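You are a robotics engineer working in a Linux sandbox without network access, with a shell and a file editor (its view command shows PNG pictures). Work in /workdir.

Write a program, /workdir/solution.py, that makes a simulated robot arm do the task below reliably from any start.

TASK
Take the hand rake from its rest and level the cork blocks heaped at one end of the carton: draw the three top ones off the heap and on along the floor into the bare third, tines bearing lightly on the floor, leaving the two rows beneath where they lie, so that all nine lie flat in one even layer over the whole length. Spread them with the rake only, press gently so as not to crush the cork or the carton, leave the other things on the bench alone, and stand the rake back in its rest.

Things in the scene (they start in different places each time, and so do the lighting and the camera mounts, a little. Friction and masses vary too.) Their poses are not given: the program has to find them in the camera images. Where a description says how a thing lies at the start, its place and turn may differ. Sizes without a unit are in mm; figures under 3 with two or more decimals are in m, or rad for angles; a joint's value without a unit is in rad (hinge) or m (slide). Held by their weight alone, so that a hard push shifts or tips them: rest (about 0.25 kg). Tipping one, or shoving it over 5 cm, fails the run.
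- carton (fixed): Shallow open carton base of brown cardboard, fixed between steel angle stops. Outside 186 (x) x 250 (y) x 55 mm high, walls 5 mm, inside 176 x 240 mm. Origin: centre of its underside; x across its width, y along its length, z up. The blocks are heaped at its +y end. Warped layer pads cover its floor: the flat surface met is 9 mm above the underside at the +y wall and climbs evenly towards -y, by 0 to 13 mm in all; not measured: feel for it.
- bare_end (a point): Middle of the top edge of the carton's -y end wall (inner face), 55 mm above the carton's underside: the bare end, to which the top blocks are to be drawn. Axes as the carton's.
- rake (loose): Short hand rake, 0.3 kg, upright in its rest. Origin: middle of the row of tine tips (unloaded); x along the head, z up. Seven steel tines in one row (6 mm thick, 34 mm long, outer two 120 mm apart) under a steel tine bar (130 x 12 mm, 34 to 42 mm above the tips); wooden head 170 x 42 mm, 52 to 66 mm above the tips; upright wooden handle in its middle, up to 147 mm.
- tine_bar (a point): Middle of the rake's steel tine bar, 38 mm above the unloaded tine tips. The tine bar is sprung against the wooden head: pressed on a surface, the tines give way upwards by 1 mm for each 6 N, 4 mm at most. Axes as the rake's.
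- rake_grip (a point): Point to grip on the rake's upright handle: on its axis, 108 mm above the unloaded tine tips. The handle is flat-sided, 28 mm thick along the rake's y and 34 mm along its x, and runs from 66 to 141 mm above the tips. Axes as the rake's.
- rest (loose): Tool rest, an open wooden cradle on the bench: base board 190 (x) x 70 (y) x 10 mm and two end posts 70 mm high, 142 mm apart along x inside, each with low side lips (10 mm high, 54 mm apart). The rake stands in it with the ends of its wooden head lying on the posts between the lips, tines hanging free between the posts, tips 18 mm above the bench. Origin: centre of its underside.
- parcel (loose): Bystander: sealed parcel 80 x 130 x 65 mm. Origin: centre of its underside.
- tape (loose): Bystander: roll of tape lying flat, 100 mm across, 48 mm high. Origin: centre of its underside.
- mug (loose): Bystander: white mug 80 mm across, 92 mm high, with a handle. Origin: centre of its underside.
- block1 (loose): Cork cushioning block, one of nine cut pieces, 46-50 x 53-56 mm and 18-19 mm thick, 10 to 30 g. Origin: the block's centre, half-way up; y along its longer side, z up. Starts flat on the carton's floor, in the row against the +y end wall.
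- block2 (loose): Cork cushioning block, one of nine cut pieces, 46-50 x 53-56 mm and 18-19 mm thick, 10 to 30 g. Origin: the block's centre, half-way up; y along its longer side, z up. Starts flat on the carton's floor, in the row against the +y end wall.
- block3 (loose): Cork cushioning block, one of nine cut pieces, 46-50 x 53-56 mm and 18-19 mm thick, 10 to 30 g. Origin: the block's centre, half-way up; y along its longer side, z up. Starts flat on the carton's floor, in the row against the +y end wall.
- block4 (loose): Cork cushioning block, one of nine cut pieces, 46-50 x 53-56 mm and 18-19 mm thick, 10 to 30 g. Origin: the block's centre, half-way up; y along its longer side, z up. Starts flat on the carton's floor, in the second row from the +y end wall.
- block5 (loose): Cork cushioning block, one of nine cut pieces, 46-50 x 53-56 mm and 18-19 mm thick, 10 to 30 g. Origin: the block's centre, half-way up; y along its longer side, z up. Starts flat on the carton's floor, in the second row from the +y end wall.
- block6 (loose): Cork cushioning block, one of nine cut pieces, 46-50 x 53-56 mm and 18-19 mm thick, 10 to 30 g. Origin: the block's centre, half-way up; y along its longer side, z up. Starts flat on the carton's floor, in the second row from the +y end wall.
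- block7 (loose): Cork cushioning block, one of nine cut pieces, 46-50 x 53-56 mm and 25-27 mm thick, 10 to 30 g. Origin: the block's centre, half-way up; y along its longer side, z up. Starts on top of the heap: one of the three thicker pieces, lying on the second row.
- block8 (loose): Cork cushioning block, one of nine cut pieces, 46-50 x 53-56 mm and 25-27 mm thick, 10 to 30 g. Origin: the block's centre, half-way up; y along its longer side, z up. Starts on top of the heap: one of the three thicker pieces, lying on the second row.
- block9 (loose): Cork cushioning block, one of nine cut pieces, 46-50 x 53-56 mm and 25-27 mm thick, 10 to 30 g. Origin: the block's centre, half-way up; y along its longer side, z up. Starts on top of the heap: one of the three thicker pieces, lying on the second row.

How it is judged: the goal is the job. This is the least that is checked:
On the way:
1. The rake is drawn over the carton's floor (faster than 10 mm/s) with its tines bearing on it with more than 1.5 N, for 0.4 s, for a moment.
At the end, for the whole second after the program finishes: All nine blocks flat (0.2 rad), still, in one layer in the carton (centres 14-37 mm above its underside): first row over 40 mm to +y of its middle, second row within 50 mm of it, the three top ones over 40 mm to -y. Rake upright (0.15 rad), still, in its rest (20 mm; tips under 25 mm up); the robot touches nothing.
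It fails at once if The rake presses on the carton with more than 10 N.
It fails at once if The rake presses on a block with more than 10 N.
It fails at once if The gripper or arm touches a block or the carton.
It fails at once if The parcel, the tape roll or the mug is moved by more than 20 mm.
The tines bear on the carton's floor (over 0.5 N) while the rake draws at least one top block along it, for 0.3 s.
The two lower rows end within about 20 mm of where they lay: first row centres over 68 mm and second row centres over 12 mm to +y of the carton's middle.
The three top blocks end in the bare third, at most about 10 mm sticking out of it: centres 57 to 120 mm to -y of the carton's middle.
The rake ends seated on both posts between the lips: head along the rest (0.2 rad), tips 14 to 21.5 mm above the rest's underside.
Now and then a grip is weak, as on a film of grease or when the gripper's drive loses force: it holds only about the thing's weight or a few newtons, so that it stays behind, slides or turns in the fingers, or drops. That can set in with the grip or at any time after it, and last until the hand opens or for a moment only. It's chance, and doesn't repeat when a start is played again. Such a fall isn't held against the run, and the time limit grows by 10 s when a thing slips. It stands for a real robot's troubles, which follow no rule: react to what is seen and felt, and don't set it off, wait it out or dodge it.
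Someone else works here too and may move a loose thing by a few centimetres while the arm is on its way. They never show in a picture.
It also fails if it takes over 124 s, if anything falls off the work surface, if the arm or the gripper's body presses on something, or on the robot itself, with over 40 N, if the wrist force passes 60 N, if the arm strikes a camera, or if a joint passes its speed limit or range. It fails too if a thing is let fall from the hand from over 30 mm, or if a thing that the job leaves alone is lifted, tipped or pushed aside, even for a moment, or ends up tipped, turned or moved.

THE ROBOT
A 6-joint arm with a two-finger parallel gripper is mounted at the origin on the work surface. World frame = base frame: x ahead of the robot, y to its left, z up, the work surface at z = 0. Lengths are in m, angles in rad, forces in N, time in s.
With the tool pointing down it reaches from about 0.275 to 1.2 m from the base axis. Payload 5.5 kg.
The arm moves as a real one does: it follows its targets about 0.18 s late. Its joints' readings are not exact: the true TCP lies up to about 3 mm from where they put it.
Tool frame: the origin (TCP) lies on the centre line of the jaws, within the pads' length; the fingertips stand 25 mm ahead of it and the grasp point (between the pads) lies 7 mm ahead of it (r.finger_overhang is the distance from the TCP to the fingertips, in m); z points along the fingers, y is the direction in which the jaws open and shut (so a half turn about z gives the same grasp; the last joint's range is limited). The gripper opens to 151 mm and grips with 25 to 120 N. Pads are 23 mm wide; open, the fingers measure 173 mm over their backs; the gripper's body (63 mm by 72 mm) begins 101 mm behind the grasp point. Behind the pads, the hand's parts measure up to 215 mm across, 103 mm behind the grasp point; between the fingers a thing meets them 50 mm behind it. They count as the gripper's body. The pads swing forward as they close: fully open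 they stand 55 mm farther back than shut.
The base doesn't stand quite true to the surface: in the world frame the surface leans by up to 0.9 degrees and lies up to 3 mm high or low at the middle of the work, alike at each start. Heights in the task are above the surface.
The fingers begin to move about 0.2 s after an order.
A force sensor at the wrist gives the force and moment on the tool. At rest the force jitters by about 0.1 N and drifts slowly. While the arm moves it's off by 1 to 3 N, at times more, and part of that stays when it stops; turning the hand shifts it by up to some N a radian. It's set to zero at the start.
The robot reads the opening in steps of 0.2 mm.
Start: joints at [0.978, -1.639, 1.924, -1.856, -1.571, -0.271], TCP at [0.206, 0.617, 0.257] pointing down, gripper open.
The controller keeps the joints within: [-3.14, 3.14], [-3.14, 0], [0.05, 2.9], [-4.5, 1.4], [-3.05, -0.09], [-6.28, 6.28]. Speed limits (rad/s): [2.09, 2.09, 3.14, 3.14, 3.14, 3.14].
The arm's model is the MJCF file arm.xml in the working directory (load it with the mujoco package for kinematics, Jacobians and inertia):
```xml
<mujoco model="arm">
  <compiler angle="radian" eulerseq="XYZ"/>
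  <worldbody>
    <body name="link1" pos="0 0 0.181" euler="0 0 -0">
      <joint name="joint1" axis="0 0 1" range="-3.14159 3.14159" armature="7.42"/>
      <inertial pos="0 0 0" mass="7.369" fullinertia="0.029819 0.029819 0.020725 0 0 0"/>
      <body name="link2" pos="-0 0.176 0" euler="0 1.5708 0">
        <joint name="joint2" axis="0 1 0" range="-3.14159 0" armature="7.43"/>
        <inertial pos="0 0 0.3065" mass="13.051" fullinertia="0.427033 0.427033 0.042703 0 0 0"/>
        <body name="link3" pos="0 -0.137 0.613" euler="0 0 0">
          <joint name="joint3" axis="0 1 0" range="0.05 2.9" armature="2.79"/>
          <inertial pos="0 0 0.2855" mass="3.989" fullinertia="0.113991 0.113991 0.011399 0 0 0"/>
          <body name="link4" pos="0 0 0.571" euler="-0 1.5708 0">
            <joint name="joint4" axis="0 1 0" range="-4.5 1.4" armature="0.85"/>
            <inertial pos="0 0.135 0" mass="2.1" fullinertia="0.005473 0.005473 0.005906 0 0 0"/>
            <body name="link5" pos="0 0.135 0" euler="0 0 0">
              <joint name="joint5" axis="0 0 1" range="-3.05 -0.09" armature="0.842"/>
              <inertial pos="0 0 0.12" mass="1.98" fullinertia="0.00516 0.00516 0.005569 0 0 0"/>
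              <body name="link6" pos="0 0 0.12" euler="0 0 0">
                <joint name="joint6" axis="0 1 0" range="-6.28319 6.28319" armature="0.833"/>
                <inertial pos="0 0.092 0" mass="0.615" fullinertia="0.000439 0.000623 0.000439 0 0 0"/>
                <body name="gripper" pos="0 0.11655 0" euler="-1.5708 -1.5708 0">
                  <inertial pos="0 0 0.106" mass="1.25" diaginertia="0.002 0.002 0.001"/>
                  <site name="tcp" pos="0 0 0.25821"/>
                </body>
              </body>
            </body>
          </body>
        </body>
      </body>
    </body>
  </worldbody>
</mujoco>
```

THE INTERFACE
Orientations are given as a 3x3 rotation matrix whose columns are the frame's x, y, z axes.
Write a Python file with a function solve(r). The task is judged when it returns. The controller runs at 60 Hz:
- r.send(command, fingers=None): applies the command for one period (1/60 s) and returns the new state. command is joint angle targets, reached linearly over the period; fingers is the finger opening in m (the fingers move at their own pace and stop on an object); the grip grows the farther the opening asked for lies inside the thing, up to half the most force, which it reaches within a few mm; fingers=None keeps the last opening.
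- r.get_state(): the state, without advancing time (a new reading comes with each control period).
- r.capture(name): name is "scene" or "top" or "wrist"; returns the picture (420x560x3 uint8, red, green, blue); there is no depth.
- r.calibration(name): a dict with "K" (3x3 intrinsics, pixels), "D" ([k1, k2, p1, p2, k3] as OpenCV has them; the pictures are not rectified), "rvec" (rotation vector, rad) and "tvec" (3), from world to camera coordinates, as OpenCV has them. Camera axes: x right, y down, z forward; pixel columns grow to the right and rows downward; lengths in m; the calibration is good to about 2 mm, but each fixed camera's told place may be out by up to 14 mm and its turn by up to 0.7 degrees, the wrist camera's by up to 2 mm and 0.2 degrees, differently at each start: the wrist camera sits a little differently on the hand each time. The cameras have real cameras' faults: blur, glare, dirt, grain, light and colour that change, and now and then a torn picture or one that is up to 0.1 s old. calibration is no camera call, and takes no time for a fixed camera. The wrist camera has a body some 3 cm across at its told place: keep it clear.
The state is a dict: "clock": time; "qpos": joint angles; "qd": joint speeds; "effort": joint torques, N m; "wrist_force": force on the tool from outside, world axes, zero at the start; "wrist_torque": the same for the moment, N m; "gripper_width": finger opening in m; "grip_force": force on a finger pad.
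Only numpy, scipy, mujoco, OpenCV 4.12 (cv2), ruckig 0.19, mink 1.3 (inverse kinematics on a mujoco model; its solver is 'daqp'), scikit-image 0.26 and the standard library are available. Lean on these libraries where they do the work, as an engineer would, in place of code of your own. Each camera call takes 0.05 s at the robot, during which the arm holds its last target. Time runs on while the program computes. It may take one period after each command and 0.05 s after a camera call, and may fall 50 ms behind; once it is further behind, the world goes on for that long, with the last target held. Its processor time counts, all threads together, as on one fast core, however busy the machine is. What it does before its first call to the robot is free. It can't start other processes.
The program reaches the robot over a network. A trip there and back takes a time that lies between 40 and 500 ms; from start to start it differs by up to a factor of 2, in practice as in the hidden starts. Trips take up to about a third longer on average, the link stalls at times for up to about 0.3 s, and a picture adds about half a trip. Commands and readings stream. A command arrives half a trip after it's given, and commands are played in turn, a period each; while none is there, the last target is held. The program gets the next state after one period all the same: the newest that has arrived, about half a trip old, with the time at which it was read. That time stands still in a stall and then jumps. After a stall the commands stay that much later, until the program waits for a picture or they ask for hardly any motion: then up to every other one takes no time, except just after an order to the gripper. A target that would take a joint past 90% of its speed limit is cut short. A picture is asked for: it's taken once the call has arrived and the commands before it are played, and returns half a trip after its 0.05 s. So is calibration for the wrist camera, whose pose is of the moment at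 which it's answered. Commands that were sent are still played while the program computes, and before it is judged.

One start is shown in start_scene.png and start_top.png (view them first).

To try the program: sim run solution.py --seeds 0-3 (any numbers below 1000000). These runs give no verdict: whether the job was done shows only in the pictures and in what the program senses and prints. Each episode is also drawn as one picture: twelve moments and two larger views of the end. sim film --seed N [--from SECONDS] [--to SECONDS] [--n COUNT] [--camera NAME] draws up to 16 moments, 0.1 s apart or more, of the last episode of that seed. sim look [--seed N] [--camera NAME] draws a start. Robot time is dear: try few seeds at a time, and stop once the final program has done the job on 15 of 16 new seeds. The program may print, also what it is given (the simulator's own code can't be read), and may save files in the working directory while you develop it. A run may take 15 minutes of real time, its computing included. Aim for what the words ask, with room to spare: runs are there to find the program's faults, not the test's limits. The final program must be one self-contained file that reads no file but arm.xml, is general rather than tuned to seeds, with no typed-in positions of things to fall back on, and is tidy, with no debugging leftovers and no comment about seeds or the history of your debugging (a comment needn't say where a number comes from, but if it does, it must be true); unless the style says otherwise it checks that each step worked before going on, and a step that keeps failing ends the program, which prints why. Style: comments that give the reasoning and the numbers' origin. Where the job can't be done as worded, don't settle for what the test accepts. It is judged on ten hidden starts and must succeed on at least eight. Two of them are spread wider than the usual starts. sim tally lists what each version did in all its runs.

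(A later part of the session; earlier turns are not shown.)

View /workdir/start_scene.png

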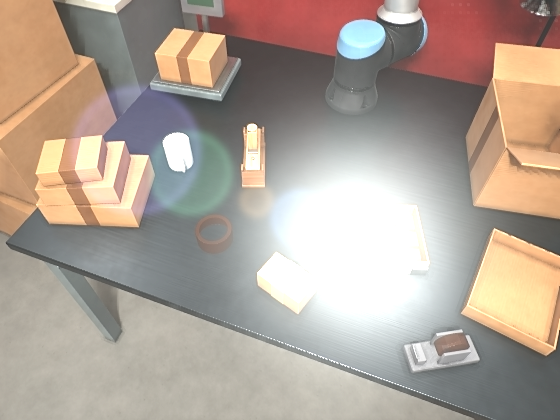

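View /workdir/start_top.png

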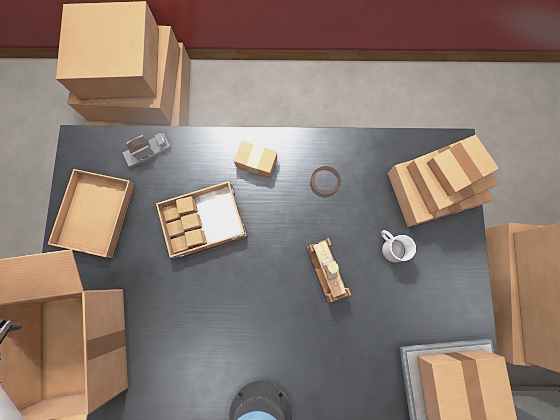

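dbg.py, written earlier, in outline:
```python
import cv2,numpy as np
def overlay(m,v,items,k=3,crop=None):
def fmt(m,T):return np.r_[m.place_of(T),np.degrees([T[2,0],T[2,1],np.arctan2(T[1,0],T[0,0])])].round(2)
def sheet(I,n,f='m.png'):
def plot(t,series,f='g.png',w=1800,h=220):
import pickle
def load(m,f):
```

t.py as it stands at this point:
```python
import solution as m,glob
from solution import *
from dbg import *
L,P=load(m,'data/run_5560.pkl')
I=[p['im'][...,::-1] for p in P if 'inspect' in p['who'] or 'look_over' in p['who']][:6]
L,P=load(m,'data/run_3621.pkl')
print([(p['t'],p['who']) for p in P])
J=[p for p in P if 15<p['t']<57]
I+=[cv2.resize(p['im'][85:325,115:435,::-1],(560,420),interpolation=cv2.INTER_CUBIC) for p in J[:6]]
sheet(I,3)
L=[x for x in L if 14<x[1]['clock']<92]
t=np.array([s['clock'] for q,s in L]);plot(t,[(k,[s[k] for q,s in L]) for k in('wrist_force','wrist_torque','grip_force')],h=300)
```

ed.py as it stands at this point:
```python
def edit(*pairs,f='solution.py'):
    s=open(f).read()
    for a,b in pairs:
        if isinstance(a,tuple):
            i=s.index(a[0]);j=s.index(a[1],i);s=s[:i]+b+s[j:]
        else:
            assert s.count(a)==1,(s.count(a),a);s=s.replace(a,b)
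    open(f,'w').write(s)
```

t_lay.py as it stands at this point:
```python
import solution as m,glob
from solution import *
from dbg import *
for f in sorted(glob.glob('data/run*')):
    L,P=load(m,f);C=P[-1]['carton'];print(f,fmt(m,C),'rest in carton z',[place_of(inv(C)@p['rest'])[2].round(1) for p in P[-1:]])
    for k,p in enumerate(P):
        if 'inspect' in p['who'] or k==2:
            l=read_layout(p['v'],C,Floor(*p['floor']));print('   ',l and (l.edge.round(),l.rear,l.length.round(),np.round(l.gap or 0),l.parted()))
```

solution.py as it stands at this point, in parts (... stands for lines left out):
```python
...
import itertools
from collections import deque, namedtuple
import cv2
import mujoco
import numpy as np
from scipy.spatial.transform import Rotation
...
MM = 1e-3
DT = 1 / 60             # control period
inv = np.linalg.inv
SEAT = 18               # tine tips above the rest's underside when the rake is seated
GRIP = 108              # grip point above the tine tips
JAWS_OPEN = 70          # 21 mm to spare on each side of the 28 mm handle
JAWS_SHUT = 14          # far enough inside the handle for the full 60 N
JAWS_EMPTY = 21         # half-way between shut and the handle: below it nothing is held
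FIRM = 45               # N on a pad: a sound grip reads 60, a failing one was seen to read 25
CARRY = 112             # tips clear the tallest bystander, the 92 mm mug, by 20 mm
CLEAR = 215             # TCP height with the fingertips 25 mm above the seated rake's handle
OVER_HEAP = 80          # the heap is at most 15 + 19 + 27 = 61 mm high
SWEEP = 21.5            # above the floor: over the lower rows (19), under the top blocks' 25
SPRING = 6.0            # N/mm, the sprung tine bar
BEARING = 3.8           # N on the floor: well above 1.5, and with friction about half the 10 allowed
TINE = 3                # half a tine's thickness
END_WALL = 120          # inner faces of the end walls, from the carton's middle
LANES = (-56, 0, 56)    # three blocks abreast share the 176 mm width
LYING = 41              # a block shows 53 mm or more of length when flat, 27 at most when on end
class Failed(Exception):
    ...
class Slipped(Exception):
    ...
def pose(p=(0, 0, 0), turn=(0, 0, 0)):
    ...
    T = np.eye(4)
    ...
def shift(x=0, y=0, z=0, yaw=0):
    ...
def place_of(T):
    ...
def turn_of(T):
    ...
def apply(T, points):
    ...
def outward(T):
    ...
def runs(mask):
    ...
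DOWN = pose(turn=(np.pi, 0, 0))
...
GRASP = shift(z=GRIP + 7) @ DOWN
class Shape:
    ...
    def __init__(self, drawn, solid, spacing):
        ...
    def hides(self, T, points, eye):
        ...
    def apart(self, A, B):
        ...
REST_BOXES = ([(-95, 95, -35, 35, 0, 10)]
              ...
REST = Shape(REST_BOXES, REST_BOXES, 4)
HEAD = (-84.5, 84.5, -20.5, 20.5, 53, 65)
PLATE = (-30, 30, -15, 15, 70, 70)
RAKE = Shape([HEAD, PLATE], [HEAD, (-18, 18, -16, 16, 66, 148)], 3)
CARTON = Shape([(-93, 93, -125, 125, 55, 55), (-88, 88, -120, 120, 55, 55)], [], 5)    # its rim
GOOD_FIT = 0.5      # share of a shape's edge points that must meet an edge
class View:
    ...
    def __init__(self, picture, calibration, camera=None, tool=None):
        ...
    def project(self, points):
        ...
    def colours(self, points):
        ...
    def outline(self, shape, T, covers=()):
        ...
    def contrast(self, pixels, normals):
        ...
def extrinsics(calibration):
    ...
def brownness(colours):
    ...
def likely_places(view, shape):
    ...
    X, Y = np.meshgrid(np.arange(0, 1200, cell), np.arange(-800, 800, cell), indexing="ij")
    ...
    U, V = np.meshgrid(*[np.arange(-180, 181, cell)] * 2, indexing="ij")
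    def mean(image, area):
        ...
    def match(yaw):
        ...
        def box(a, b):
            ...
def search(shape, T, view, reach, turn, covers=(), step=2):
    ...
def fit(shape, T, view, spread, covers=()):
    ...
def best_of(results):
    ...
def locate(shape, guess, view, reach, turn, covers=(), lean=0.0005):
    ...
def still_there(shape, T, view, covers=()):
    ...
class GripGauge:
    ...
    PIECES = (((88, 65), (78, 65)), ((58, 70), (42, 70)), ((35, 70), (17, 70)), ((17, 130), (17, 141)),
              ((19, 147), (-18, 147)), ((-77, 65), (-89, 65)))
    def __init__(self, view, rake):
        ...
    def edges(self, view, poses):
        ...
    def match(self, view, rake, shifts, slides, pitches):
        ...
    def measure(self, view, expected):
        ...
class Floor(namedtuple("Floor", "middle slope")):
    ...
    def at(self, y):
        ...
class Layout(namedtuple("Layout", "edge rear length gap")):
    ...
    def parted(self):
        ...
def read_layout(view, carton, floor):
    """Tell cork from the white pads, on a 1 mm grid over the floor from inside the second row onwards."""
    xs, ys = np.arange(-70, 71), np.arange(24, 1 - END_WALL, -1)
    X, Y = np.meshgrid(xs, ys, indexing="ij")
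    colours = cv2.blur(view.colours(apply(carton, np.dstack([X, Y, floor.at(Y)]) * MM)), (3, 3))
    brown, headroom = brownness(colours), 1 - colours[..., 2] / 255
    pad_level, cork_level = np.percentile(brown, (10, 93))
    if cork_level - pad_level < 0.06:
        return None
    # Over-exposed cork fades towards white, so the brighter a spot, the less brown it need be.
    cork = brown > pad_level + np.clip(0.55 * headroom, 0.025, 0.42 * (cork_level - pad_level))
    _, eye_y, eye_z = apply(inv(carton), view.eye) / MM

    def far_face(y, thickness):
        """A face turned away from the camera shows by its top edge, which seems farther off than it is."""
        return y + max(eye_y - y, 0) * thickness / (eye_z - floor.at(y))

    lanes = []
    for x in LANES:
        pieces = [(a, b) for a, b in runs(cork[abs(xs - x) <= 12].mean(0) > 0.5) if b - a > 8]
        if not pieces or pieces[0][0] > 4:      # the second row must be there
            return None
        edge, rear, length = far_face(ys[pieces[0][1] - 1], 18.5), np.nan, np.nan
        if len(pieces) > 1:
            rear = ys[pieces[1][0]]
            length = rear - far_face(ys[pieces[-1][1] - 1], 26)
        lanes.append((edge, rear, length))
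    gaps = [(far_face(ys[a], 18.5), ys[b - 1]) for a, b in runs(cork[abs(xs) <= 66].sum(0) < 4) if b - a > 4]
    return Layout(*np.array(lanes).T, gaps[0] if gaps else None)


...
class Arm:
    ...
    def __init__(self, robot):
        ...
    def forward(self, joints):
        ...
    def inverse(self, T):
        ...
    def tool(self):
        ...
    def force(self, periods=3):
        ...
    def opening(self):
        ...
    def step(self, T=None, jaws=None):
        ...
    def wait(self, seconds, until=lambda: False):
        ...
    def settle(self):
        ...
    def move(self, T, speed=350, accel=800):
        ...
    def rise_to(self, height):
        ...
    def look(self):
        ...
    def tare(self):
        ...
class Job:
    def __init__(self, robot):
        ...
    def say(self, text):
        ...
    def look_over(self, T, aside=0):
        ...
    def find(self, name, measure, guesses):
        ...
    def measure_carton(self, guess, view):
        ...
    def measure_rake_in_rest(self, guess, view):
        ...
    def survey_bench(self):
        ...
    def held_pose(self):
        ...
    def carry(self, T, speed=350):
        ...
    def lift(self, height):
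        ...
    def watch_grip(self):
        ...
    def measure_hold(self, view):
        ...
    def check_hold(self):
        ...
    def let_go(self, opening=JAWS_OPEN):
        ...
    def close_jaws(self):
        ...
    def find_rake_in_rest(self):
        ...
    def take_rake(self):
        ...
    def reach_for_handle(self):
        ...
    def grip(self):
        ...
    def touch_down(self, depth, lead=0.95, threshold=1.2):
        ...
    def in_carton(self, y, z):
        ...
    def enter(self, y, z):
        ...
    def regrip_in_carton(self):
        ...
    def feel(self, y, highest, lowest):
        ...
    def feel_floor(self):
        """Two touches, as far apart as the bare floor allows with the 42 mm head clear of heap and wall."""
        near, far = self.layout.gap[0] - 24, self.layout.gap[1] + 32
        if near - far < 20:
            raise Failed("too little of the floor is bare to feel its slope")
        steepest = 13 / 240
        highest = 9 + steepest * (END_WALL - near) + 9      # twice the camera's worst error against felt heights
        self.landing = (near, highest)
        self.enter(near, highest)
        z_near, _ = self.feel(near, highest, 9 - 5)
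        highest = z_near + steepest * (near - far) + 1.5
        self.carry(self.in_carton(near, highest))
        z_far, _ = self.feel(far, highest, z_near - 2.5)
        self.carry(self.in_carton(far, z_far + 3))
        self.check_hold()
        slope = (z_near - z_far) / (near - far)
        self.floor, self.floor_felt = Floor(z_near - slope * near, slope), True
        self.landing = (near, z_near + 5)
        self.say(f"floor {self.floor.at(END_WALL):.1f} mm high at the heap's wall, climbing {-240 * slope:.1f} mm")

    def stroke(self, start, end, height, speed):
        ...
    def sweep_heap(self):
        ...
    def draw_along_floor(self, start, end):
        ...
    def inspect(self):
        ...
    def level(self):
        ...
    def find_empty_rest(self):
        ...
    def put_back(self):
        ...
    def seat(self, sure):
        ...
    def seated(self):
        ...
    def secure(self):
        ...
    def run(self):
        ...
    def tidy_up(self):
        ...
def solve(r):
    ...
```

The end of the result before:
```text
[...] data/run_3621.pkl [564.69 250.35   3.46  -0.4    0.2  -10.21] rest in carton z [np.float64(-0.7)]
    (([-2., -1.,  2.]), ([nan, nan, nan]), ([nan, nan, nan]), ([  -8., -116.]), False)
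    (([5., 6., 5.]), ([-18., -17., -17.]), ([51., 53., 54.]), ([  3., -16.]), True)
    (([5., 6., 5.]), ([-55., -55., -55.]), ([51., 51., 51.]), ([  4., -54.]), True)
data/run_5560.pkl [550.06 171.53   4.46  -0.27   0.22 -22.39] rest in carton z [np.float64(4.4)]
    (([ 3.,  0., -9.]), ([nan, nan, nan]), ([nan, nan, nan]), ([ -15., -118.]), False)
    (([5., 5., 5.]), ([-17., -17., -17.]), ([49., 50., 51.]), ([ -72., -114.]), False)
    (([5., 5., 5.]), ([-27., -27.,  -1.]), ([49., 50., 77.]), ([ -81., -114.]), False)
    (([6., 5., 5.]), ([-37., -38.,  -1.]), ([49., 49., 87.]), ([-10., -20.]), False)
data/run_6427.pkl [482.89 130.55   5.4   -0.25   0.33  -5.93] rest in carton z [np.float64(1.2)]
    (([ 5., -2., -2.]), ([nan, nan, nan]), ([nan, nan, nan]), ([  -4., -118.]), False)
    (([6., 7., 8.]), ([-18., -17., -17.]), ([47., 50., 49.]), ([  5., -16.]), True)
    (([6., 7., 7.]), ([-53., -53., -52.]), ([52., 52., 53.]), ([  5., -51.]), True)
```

```bash
cd /workdir; cat > t.py <<'E'
import solution as m,glob
from solution import *
from dbg import *
I=[]
for f in('5560','2510','3621'):
    L,P=load(m,f'data/run_{f}.pkl');C=P[-1]['carton']
    for k,p in enumerate(P):
        if ('inspect' in p['who'] and f=='5560') or k==2:
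            X,Y=np.meshgrid(np.arange(-70,71),np.arange(24,-119,-1),indexing='ij');c=cv2.blur(p['v'].colours(apply(C,np.dstack([X,Y,Floor(*p['floor']).at(Y)])*MM)),(3,3))
            col=lambda a:cv2.applyColorMap(np.clip(a,0,255).astype('u1'),cv2.COLORMAP_JET)
            I+=[cv2.resize(x,None,fx=2.2,fy=2.2) for x in(c[...,::-1].astype('u1'),col(brownness(c)*800),col((c[...,1]-c[...,2])/(c[...,1]+20)*1200))]
            if f=='5560':print(c[125,5:100:8].astype(int).tolist(),'\n',c[14,5:100:8].astype(int).tolist())
sheet(I,6)
E
python t.py
```

View /workdir/m.png

```text
[[254, 243, 201], [254, 241, 198], [248, 224, 182], [230, 219, 207], [254, 253, 252], [254, 254, 254], [254, 254, 254], [254, 254, 254], [254, 254, 254], [254, 254, 254], [254, 254, 254], [254, 254, 254]] 
 [[254, 250, 221], [213, 173, 139], [227, 217, 207], [254, 254, 254], [254, 254, 254], [254, 254, 254], [254, 254, 254], [254, 254, 254], [254, 254, 254], [254, 254, 254], [254, 254, 254], [254, 254, 254]]
[[236, 188, 144], [237, 189, 145], [235, 216, 201], [219, 209, 197], [200, 189, 178], [197, 162, 136], [245, 211, 168], [250, 224, 182], [250, 225, 183], [252, 230, 194], [253, 236, 200], [254, 242, 209]] 
 [[232, 189, 154], [236, 194, 155], [252, 246, 237], [254, 254, 254], [254, 254, 254], [247, 233, 202], [254, 254, 234], [254, 254, 236], [254, 254, 235], [254, 254, 239], [254, 254, 242], [254, 254, 242]]
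[[235, 189, 144], [237, 188, 146], [235, 217, 203], [249, 243, 236], [252, 248, 243], [241, 232, 225], [201, 174, 152], [249, 222, 179], [251, 226, 187], [252, 231, 192], [253, 237, 200], [254, 243, 212]] 
 [[232, 189, 154], [235, 192, 155], [252, 247, 238], [254, 254, 254], [254, 254, 254], [254, 254, 254], [247, 235, 213], [254, 254, 232], [254, 254, 235], [254, 254, 238], [254, 254, 242], [254, 254, 241]]
[[239, 199, 159], [239, 199, 162], [239, 224, 212], [250, 245, 239], [254, 253, 251], [254, 254, 251], [251, 248, 243], [232, 215, 202], [247, 218, 179], [252, 227, 185], [253, 232, 190], [254, 238, 197]] 
 [[238, 206, 172], [242, 211, 174], [253, 249, 242], [254, 254, 254], [254, 254, 254], [254, 254, 254], [254, 254, 254], [253, 251, 245], [254, 253, 234], [254, 254, 241], [254, 254, 242], [254, 254, 241]]
```

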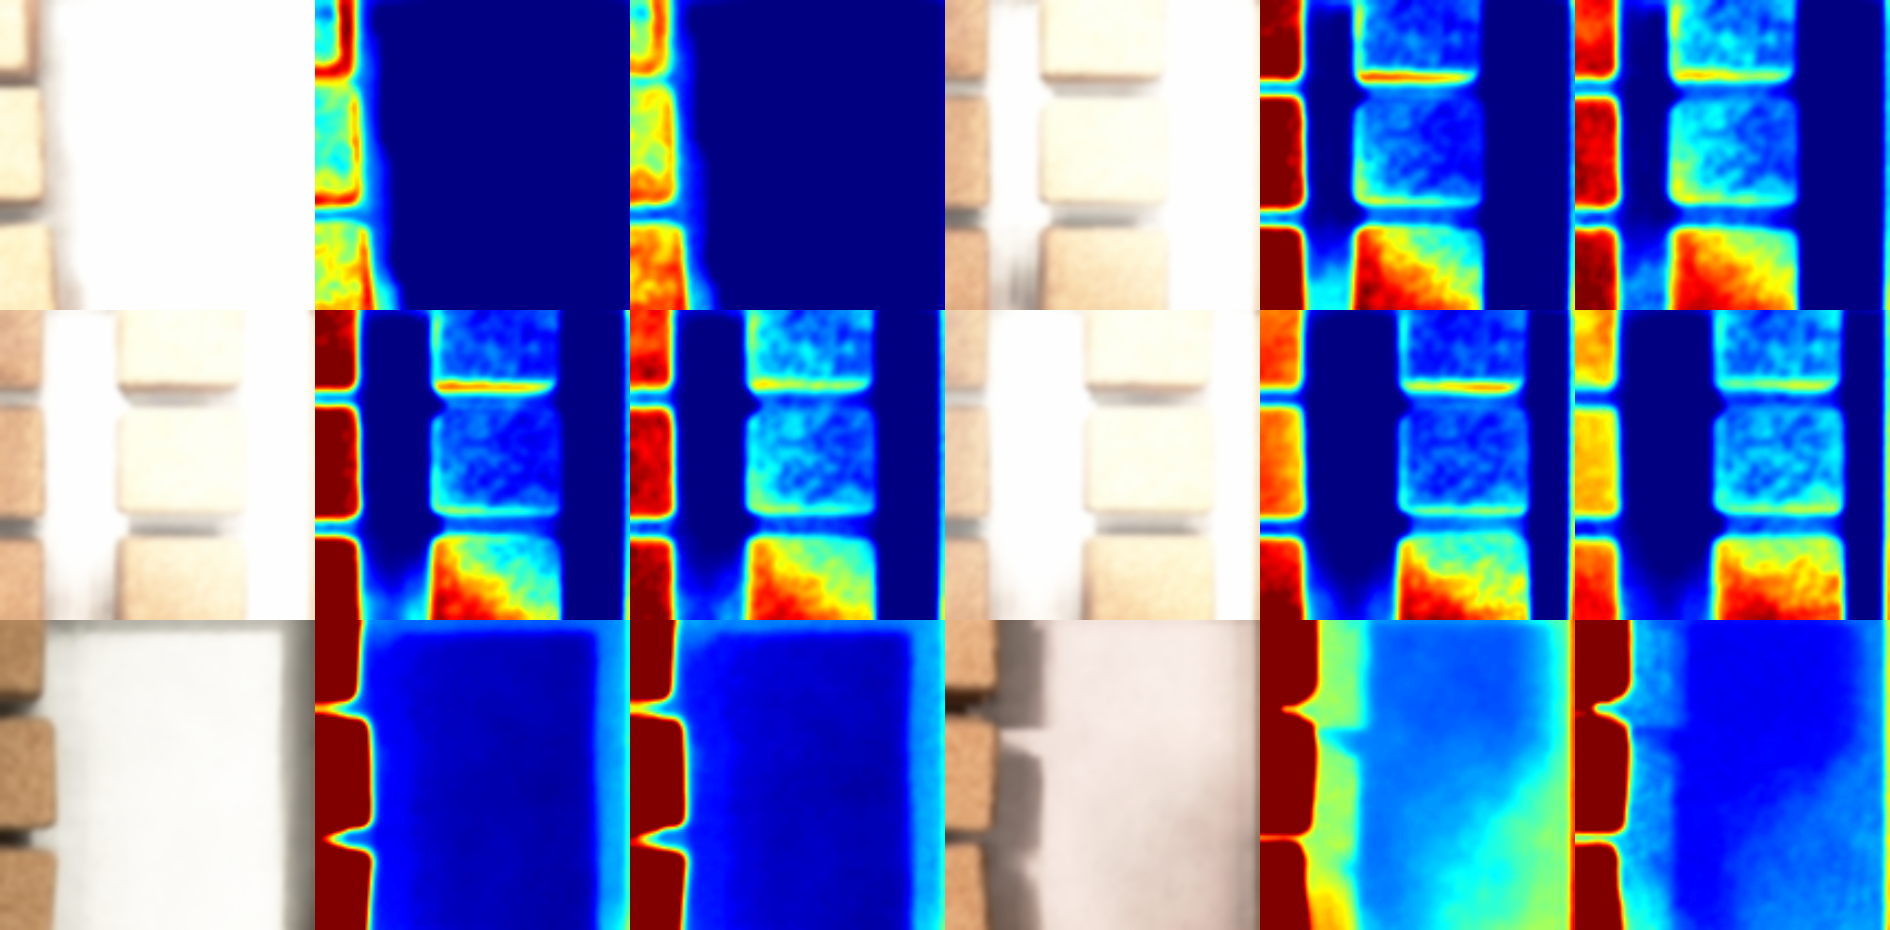

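```bash
cd /workdir; python - <<'E'
from ed import edit
edit((('    brown, headroom =','    _, eye_y'),'''    # Green less blue: it still shows cork whose red is burnt out, and ignores the pink of shaded pads.
    green, blue = colours[..., 1], colours[..., 2]
    tint = (green - blue) / (green + 20)
    pad_level, cork_level = np.percentile(tint, (10, 93))
    if cork_level - pad_level < 0.04:
        return None
    # Over-exposed cork fades towards white, so the brighter a spot, the less tint it needs.
    cork = tint > pad_level + np.minimum(0.02 + 0.7 * (1 - green / 255), 0.45 * (cork_level - pad_level))
'''),("self.layout.gap[0] - 24","self.layout.gap[0] - 21"))
E
python t_lay.py | sed 's/array//g'; cat solution.py harness.txt > dev.py && sim run dev.py --seeds 7-14
```

```text
data/run_2303.pkl [464.04 193.28   5.98  -0.46   0.21   3.44] rest in carton z [np.float64(-0.2)]
    (([5., 5., 5.]), ([nan, nan, nan]), ([nan, nan, nan]), ([   3., -116.]), False)
    (([6., 6., 6.]), ([-18., -18., -18.]), ([49., 49., 49.]), ([  5., -16.]), True)
    (([6., 6., 6.]), ([-54., -54., -53.]), ([52., 52., 53.]), ([  5., -51.]), True)
data/run_2510.pkl [472.64 171.91   3.02  -0.54   0.27 -19.43] rest in carton z [np.float64(2.1)]
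    (([ 5., -1.,  0.]), ([nan, nan, nan]), ([nan, nan, nan]), ([  -2., -118.]), False)
    (([7., 7., 7.]), ([-17., -17., -17.]), ([49., 52., 52.]), ([  5., -16.]), True)
    (([7., 7., 7.]), ([-53., -53., -53.]), ([53., 53., 53.]), ([  6., -51.]), True)
data/run_3234.pkl [593.83 251.17   4.4   -0.25   0.4   20.34] rest in carton z [np.float64(0.1)]
    (([3., 4., 4.]), ([nan, nan, nan]), ([nan, nan, nan]), ([   2., -118.]), False)
    (([7., 7., 7.]), ([-18., -18., -18.]), ([49., 50., 50.]), ([  5., -17.]), True)
    (([7., 7., 8.]), ([-54., -54., -54.]), ([48., 52., 50.]), ([  6., -52.]), True)
data/run_3621.pkl [564.69 250.35   3.46  -0.4    0.2  -10.21] rest in carton z [np.float64(-0.7)]
    (([-1.,  0.,  4.]), ([nan, nan, nan]), ([nan, nan, nan]), ([  -2., -117.]), False)
    (([5., 6., 5.]), ([-19., -18., -18.]), ([50., 52., 52.]), ([  4., -17.]), True)
    (([6., 6., 6.]), ([-56., -55., -55.]), ([50., 51., 51.]), ([  4., -54.]), True)
data/run_5560.pkl [550.06 171.53   4.46  -0.27   0.22 -22.39] rest in carton z [np.float64(4.4)]
    (([ 5.,  2., -3.]), ([nan, nan, nan]), ([nan, nan, nan]), ([  -7., -118.]), False)
    (([8., 8., 7.]), ([-19., -19., -18.]), ([47., 48., 49.]), ([  6., -17.]), True)
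    (([8., 8., 7.]), ([-28., -29., -28.]), ([48., 48., 49.]), ([  6., -27.]), True)
    (([8., 8., 7.]), ([-39., -40., -38.]), ([47., 47., 50.]), ([  6., -37.]), True)
data/run_6427.pkl [482.89 130.55   5.4   -0.25   0.33  -5.93] rest in carton z [np.float64(1.2)]
    (([ 5., -2., -2.]), ([nan, nan, nan]), ([nan, nan, nan]), ([  -4., -118.]), False)
    (([7., 8., 9.]), ([-18., -18., -18.]), ([47., 48., 48.]), ([  6., -16.]), True)
    (([7., 8., 8.]), ([-54., -53., -53.]), ([48., 52., 52.]), ([  6., -51.]), True)
seed 7: ran (29.34 s, 1.92 s of it while the program computed)
  peaks (forces smoothed over 0.04 s; joint_speed as a share of its limit): {'wrist_N': 6.4, 'joint_speed': 0.55}
  printed:
      7.2 s  carton at [576.7  62.4   3.5] mm (fit 1.00)
      9.8 s  rest with the rake at [ 642.3 -237.7    2.2] mm (fit 0.81)
     17.6 s  rake taken
     19.1 s  stopped: too little of the floor is bare to feel its slope
    log 9592
seed 8: ran (87.73 s, 2.68 s of it while the program computed)
  peaks (forces smoothed over 0.04 s; joint_speed as a share of its limit): {'wrist_N': 17.99, 'joint_speed': 0.64}
  printed:
      7.2 s  carton at [506.8  72.4   4.6] mm (fit 0.90)
      9.9 s  rest with the rake at [ 456.4 -330.4    2.8] mm (fit 0.94)
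     17.8 s  rake taken
     31.3 s  floor 16.7 mm high at the heap's wall, climbing 11.1 mm
     40.1 s  second row ends at y = [8. 8. 8.], top blocks begin at [-16. -16. -16.] and are [47. 49. 49.] mm long
     49.9 s  drawn to y = -50 mm, bearing for 1.6 s with up to 4.0 N
     52.3 s  second row ends at y = [8. 8. 8.], top blocks begin at [-51. -51. -51.] and are [54. 54. 54.] mm long
     85.4 s  rest with the rake at [ 456.3 -330.5    3. ] mm (fit 0.93)
     85.4 s  rake lies [ 1.6 -0.5  0.1] mm from the middle of its seat
     85.4 s  done: the blocks lie in one layer and the rake is in its rest
    log 2137
seed 9: ran (62.86 s, 2.52 s of it while the program computed)
  peaks (forces smoothed over 0.04 s; joint_speed as a share of its limit): {'wrist_N': 11.22, 'joint_speed': 0.52}
  printed:
      6.5 s  carton at [591.7 177.5  -3.7] mm (fit 0.72)
      8.9 s  rest with the rake at [ 580.5 -148.3    3.4] mm (fit 0.88)
     15.5 s  rake taken
     28.2 s  floor 17.4 mm high at the heap's wall, climbing 7.8 mm
     36.6 s  second row ends at y = [14. 11.  9.], top blocks begin at [-25. -22. -20.] and are [43. 48. 50.] mm long
     45.6 s  drawn to y = -50 mm, bearing for 1.7 s with up to 4.0 N
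     47.8 s  second row ends at y = [10.  9. 10.], top blocks begin at [-56. -56. -57.] and are [49. 49. 48.] mm long
     60.7 s  rest with the rake at [ 580.7 -148.4    3.5] mm (fit 0.88)
     60.7 s  rake lies [ 0.  -0.3 -1.9] mm from the middle of its seat
     60.7 s  done: the blocks lie in one layer and the rake is in its rest
    log 3998
seed 10: ran (62.32 s, 2.62 s of it while the program computed)
  peaks (forces smoothed over 0.04 s; joint_speed as a share of its limit): {'wrist_N': 9.5, 'joint_speed': 0.52}
  printed:
      6.8 s  carton at [578.2  65.7   2.3] mm (fit 0.90)
      9.4 s  rest with the rake at [ 453.4 -238.    -0. ] mm (fit 0.78)
     15.7 s  rake taken
     30.7 s  floor 11.0 mm high at the heap's wall, climbing 6.2 mm
     38.9 s  second row ends at y = [6. 5. 6.], top blocks begin at [-18. -18. -18.] and are [49. 50. 50.] mm long
     47.4 s  drawn to y = -50 mm, bearing for 1.7 s with up to 4.1 N
     49.7 s  second row ends at y = [6. 5. 6.], top blocks begin at [-53. -54. -54.] and are [49. 50. 49.] mm long
     60.3 s  rest with the rake at [ 454.5 -238.3    2.3] mm (fit 0.93)
     60.3 s  rake lies [-1.1  0.2  0.7] mm from the middle of its seat
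     60.3 s  done: the blocks lie in one layer and the rake is in its rest
    log 7092
seed 11: ran (85.24 s, 2.95 s of it while the program computed)
  peaks (forces smoothed over 0.04 s; joint_speed as a share of its limit): {'wrist_N': 8.88, 'joint_speed': 0.5}
  printed:
      7.3 s  carton at [587.4 120.6   2.7] mm (fit 0.99)
     10.5 s  rest with the rake at [ 457.2 -390.2    1.2] mm (fit 0.83)
     17.6 s  the grip has lost force
     17.6 s  the rake has slid -6.0 mm and turned 0.000 rad
     22.7 s  rest with the rake at [ 457.3 -390.     1.5] mm (fit 0.96)
     22.7 s  rake lies [-0.3 -2.   0.5] mm from the middle of its seat
     29.8 s  rake taken
     49.1 s  floor 10.9 mm high at the heap's wall, climbing 1.7 mm
     57.8 s  second row ends at y = [6. 6. 7.], top blocks begin at [-18. -17. -17.] and are [49. 50. 50.] mm long
     67.2 s  drawn to y = -50 mm, bearing for 1.6 s with up to 3.9 N
     69.6 s  second row ends at y = [7. 6. 7.], top blocks begin at [-53. -52. -52.] and are [53. 54. 54.] mm long
     83.0 s  rest with the rake at [ 457.4 -390.1    1.6] mm (fit 0.97)
     83.0 s  rake lies [-0.  -0.7  1. ] mm from the middle of its seat
     83.0 s  done: the blocks lie in one layer and the rake is in its rest
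    log 6516
seed 12: ran (71.43 s, 2.4 s of it while the program computed)
  peaks (forces smoothed over 0.04 s; joint_speed as a share of its limit): {'wrist_N': 8.78, 'joint_speed': 0.55}
  printed:
      7.0 s  carton at [588.9  46.4   4. ] mm (fit 0.99)
      9.8 s  rest with the rake at [ 626.  -292.9    3.1] mm (fit 0.85)
     16.9 s  rake taken
     35.3 s  floor 9.3 mm high at the heap's wall, climbing 4.6 mm
     44.0 s  second row ends at y = [5. 5. 5.], top blocks begin at [-17. -17. -17.] and are [49. 50. 50.] mm long
     53.4 s  drawn to y = -50 mm, bearing for 1.6 s with up to 4.0 N
     55.8 s  second row ends at y = [7. 7. 6.], top blocks begin at [-52. -53. -53.] and are [54. 53. 53.] mm long
     69.2 s  rest with the rake at [ 626.1 -293.     2.6] mm (fit 0.91)
     69.2 s  rake lies [-0.1 -0.4 -0.6] mm from the middle of its seat
     69.2 s  done: the blocks lie in one layer and the rake is in its rest
    log 3541
seed 13: ran (78.08 s, 2.52 s of it while the program computed)
  peaks (forces smoothed over 0.04 s; joint_speed as a share of its limit): {'wrist_N': 9.52, 'joint_speed': 0.48}
  printed:
      7.4 s  carton at [585.  107.7   4. ] mm (fit 1.00)
     10.7 s  rest with the rake at [ 511.  -347.3    3.1] mm (fit 0.75)
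     18.5 s  rake taken
     40.1 s  floor 11.8 mm high at the heap's wall, climbing 0.2 mm
     49.1 s  second row ends at y = [5. 6. 6.], top blocks begin at [-16. -16. -18.] and are [51. 52. 50.] mm long
     59.2 s  drawn to y = -50 mm, bearing for 1.5 s with up to 4.1 N
     61.7 s  second row ends at y = [6. 6. 6.], top blocks begin at [-53. -54. -54.] and are [53. 52. 52.] mm long
     75.7 s  rest with the rake at [ 511.4 -347.6    2.8] mm (fit 0.97)
     75.7 s  rake lies [-0.2 -0.4  0.6] mm from the middle of its seat
     75.7 s  done: the blocks lie in one layer and the rake is in its rest
    log 4244
seed 14: ran (65.46 s, 2.74 s of it while the program computed)
  peaks (forces smoothed over 0.04 s; joint_speed as a share of its limit): {'wrist_N': 10.0, 'joint_speed': 0.54}
  printed:
      6.6 s  carton at [617.1 129.2   3.8] mm (fit 0.99)
      9.5 s  rest with the rake at [ 415.  -309.8    3.9] mm (fit 0.90)
     16.1 s  rake taken
     31.5 s  floor 10.8 mm high at the heap's wall, climbing 8.9 mm
     39.8 s  second row ends at y = [6. 7. 8.], top blocks begin at [-18. -18. -19.] and are [49. 50. 49.] mm long
     48.6 s  drawn to y = -50 mm, bearing for 1.7 s with up to 4.0 N
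     50.9 s  second row ends at y = [6. 6. 7.], top blocks begin at [-54. -54. -54.] and are [49. 52. 52.] mm long
     63.3 s  rest with the rake at [ 415.1 -309.9    4.2] mm (fit 0.87)
     63.3 s  rake lies [-0.  -0.4  1.4] mm from the middle of its seat
     63.3 s  done: the blocks lie in one layer and the rake is in its rest
    log 6135
seed 7 drawn, picture: /workdir/pics/film_50_7.png
seed 8 drawn, picture: /workdir/pics/film_50_8.png
seed 9 drawn, picture: /workdir/pics/film_50_9.png
seed 10 drawn, picture: /workdir/pics/film_50_10.png
seed 11 drawn, picture: /workdir/pics/film_50_11.png
seed 12 drawn, picture: /workdir/pics/film_50_12.png
seed 13 drawn, picture: /workdir/pics/film_50_13.png
seed 14 drawn, picture: /workdir/pics/film_50_14.png
8 run
```

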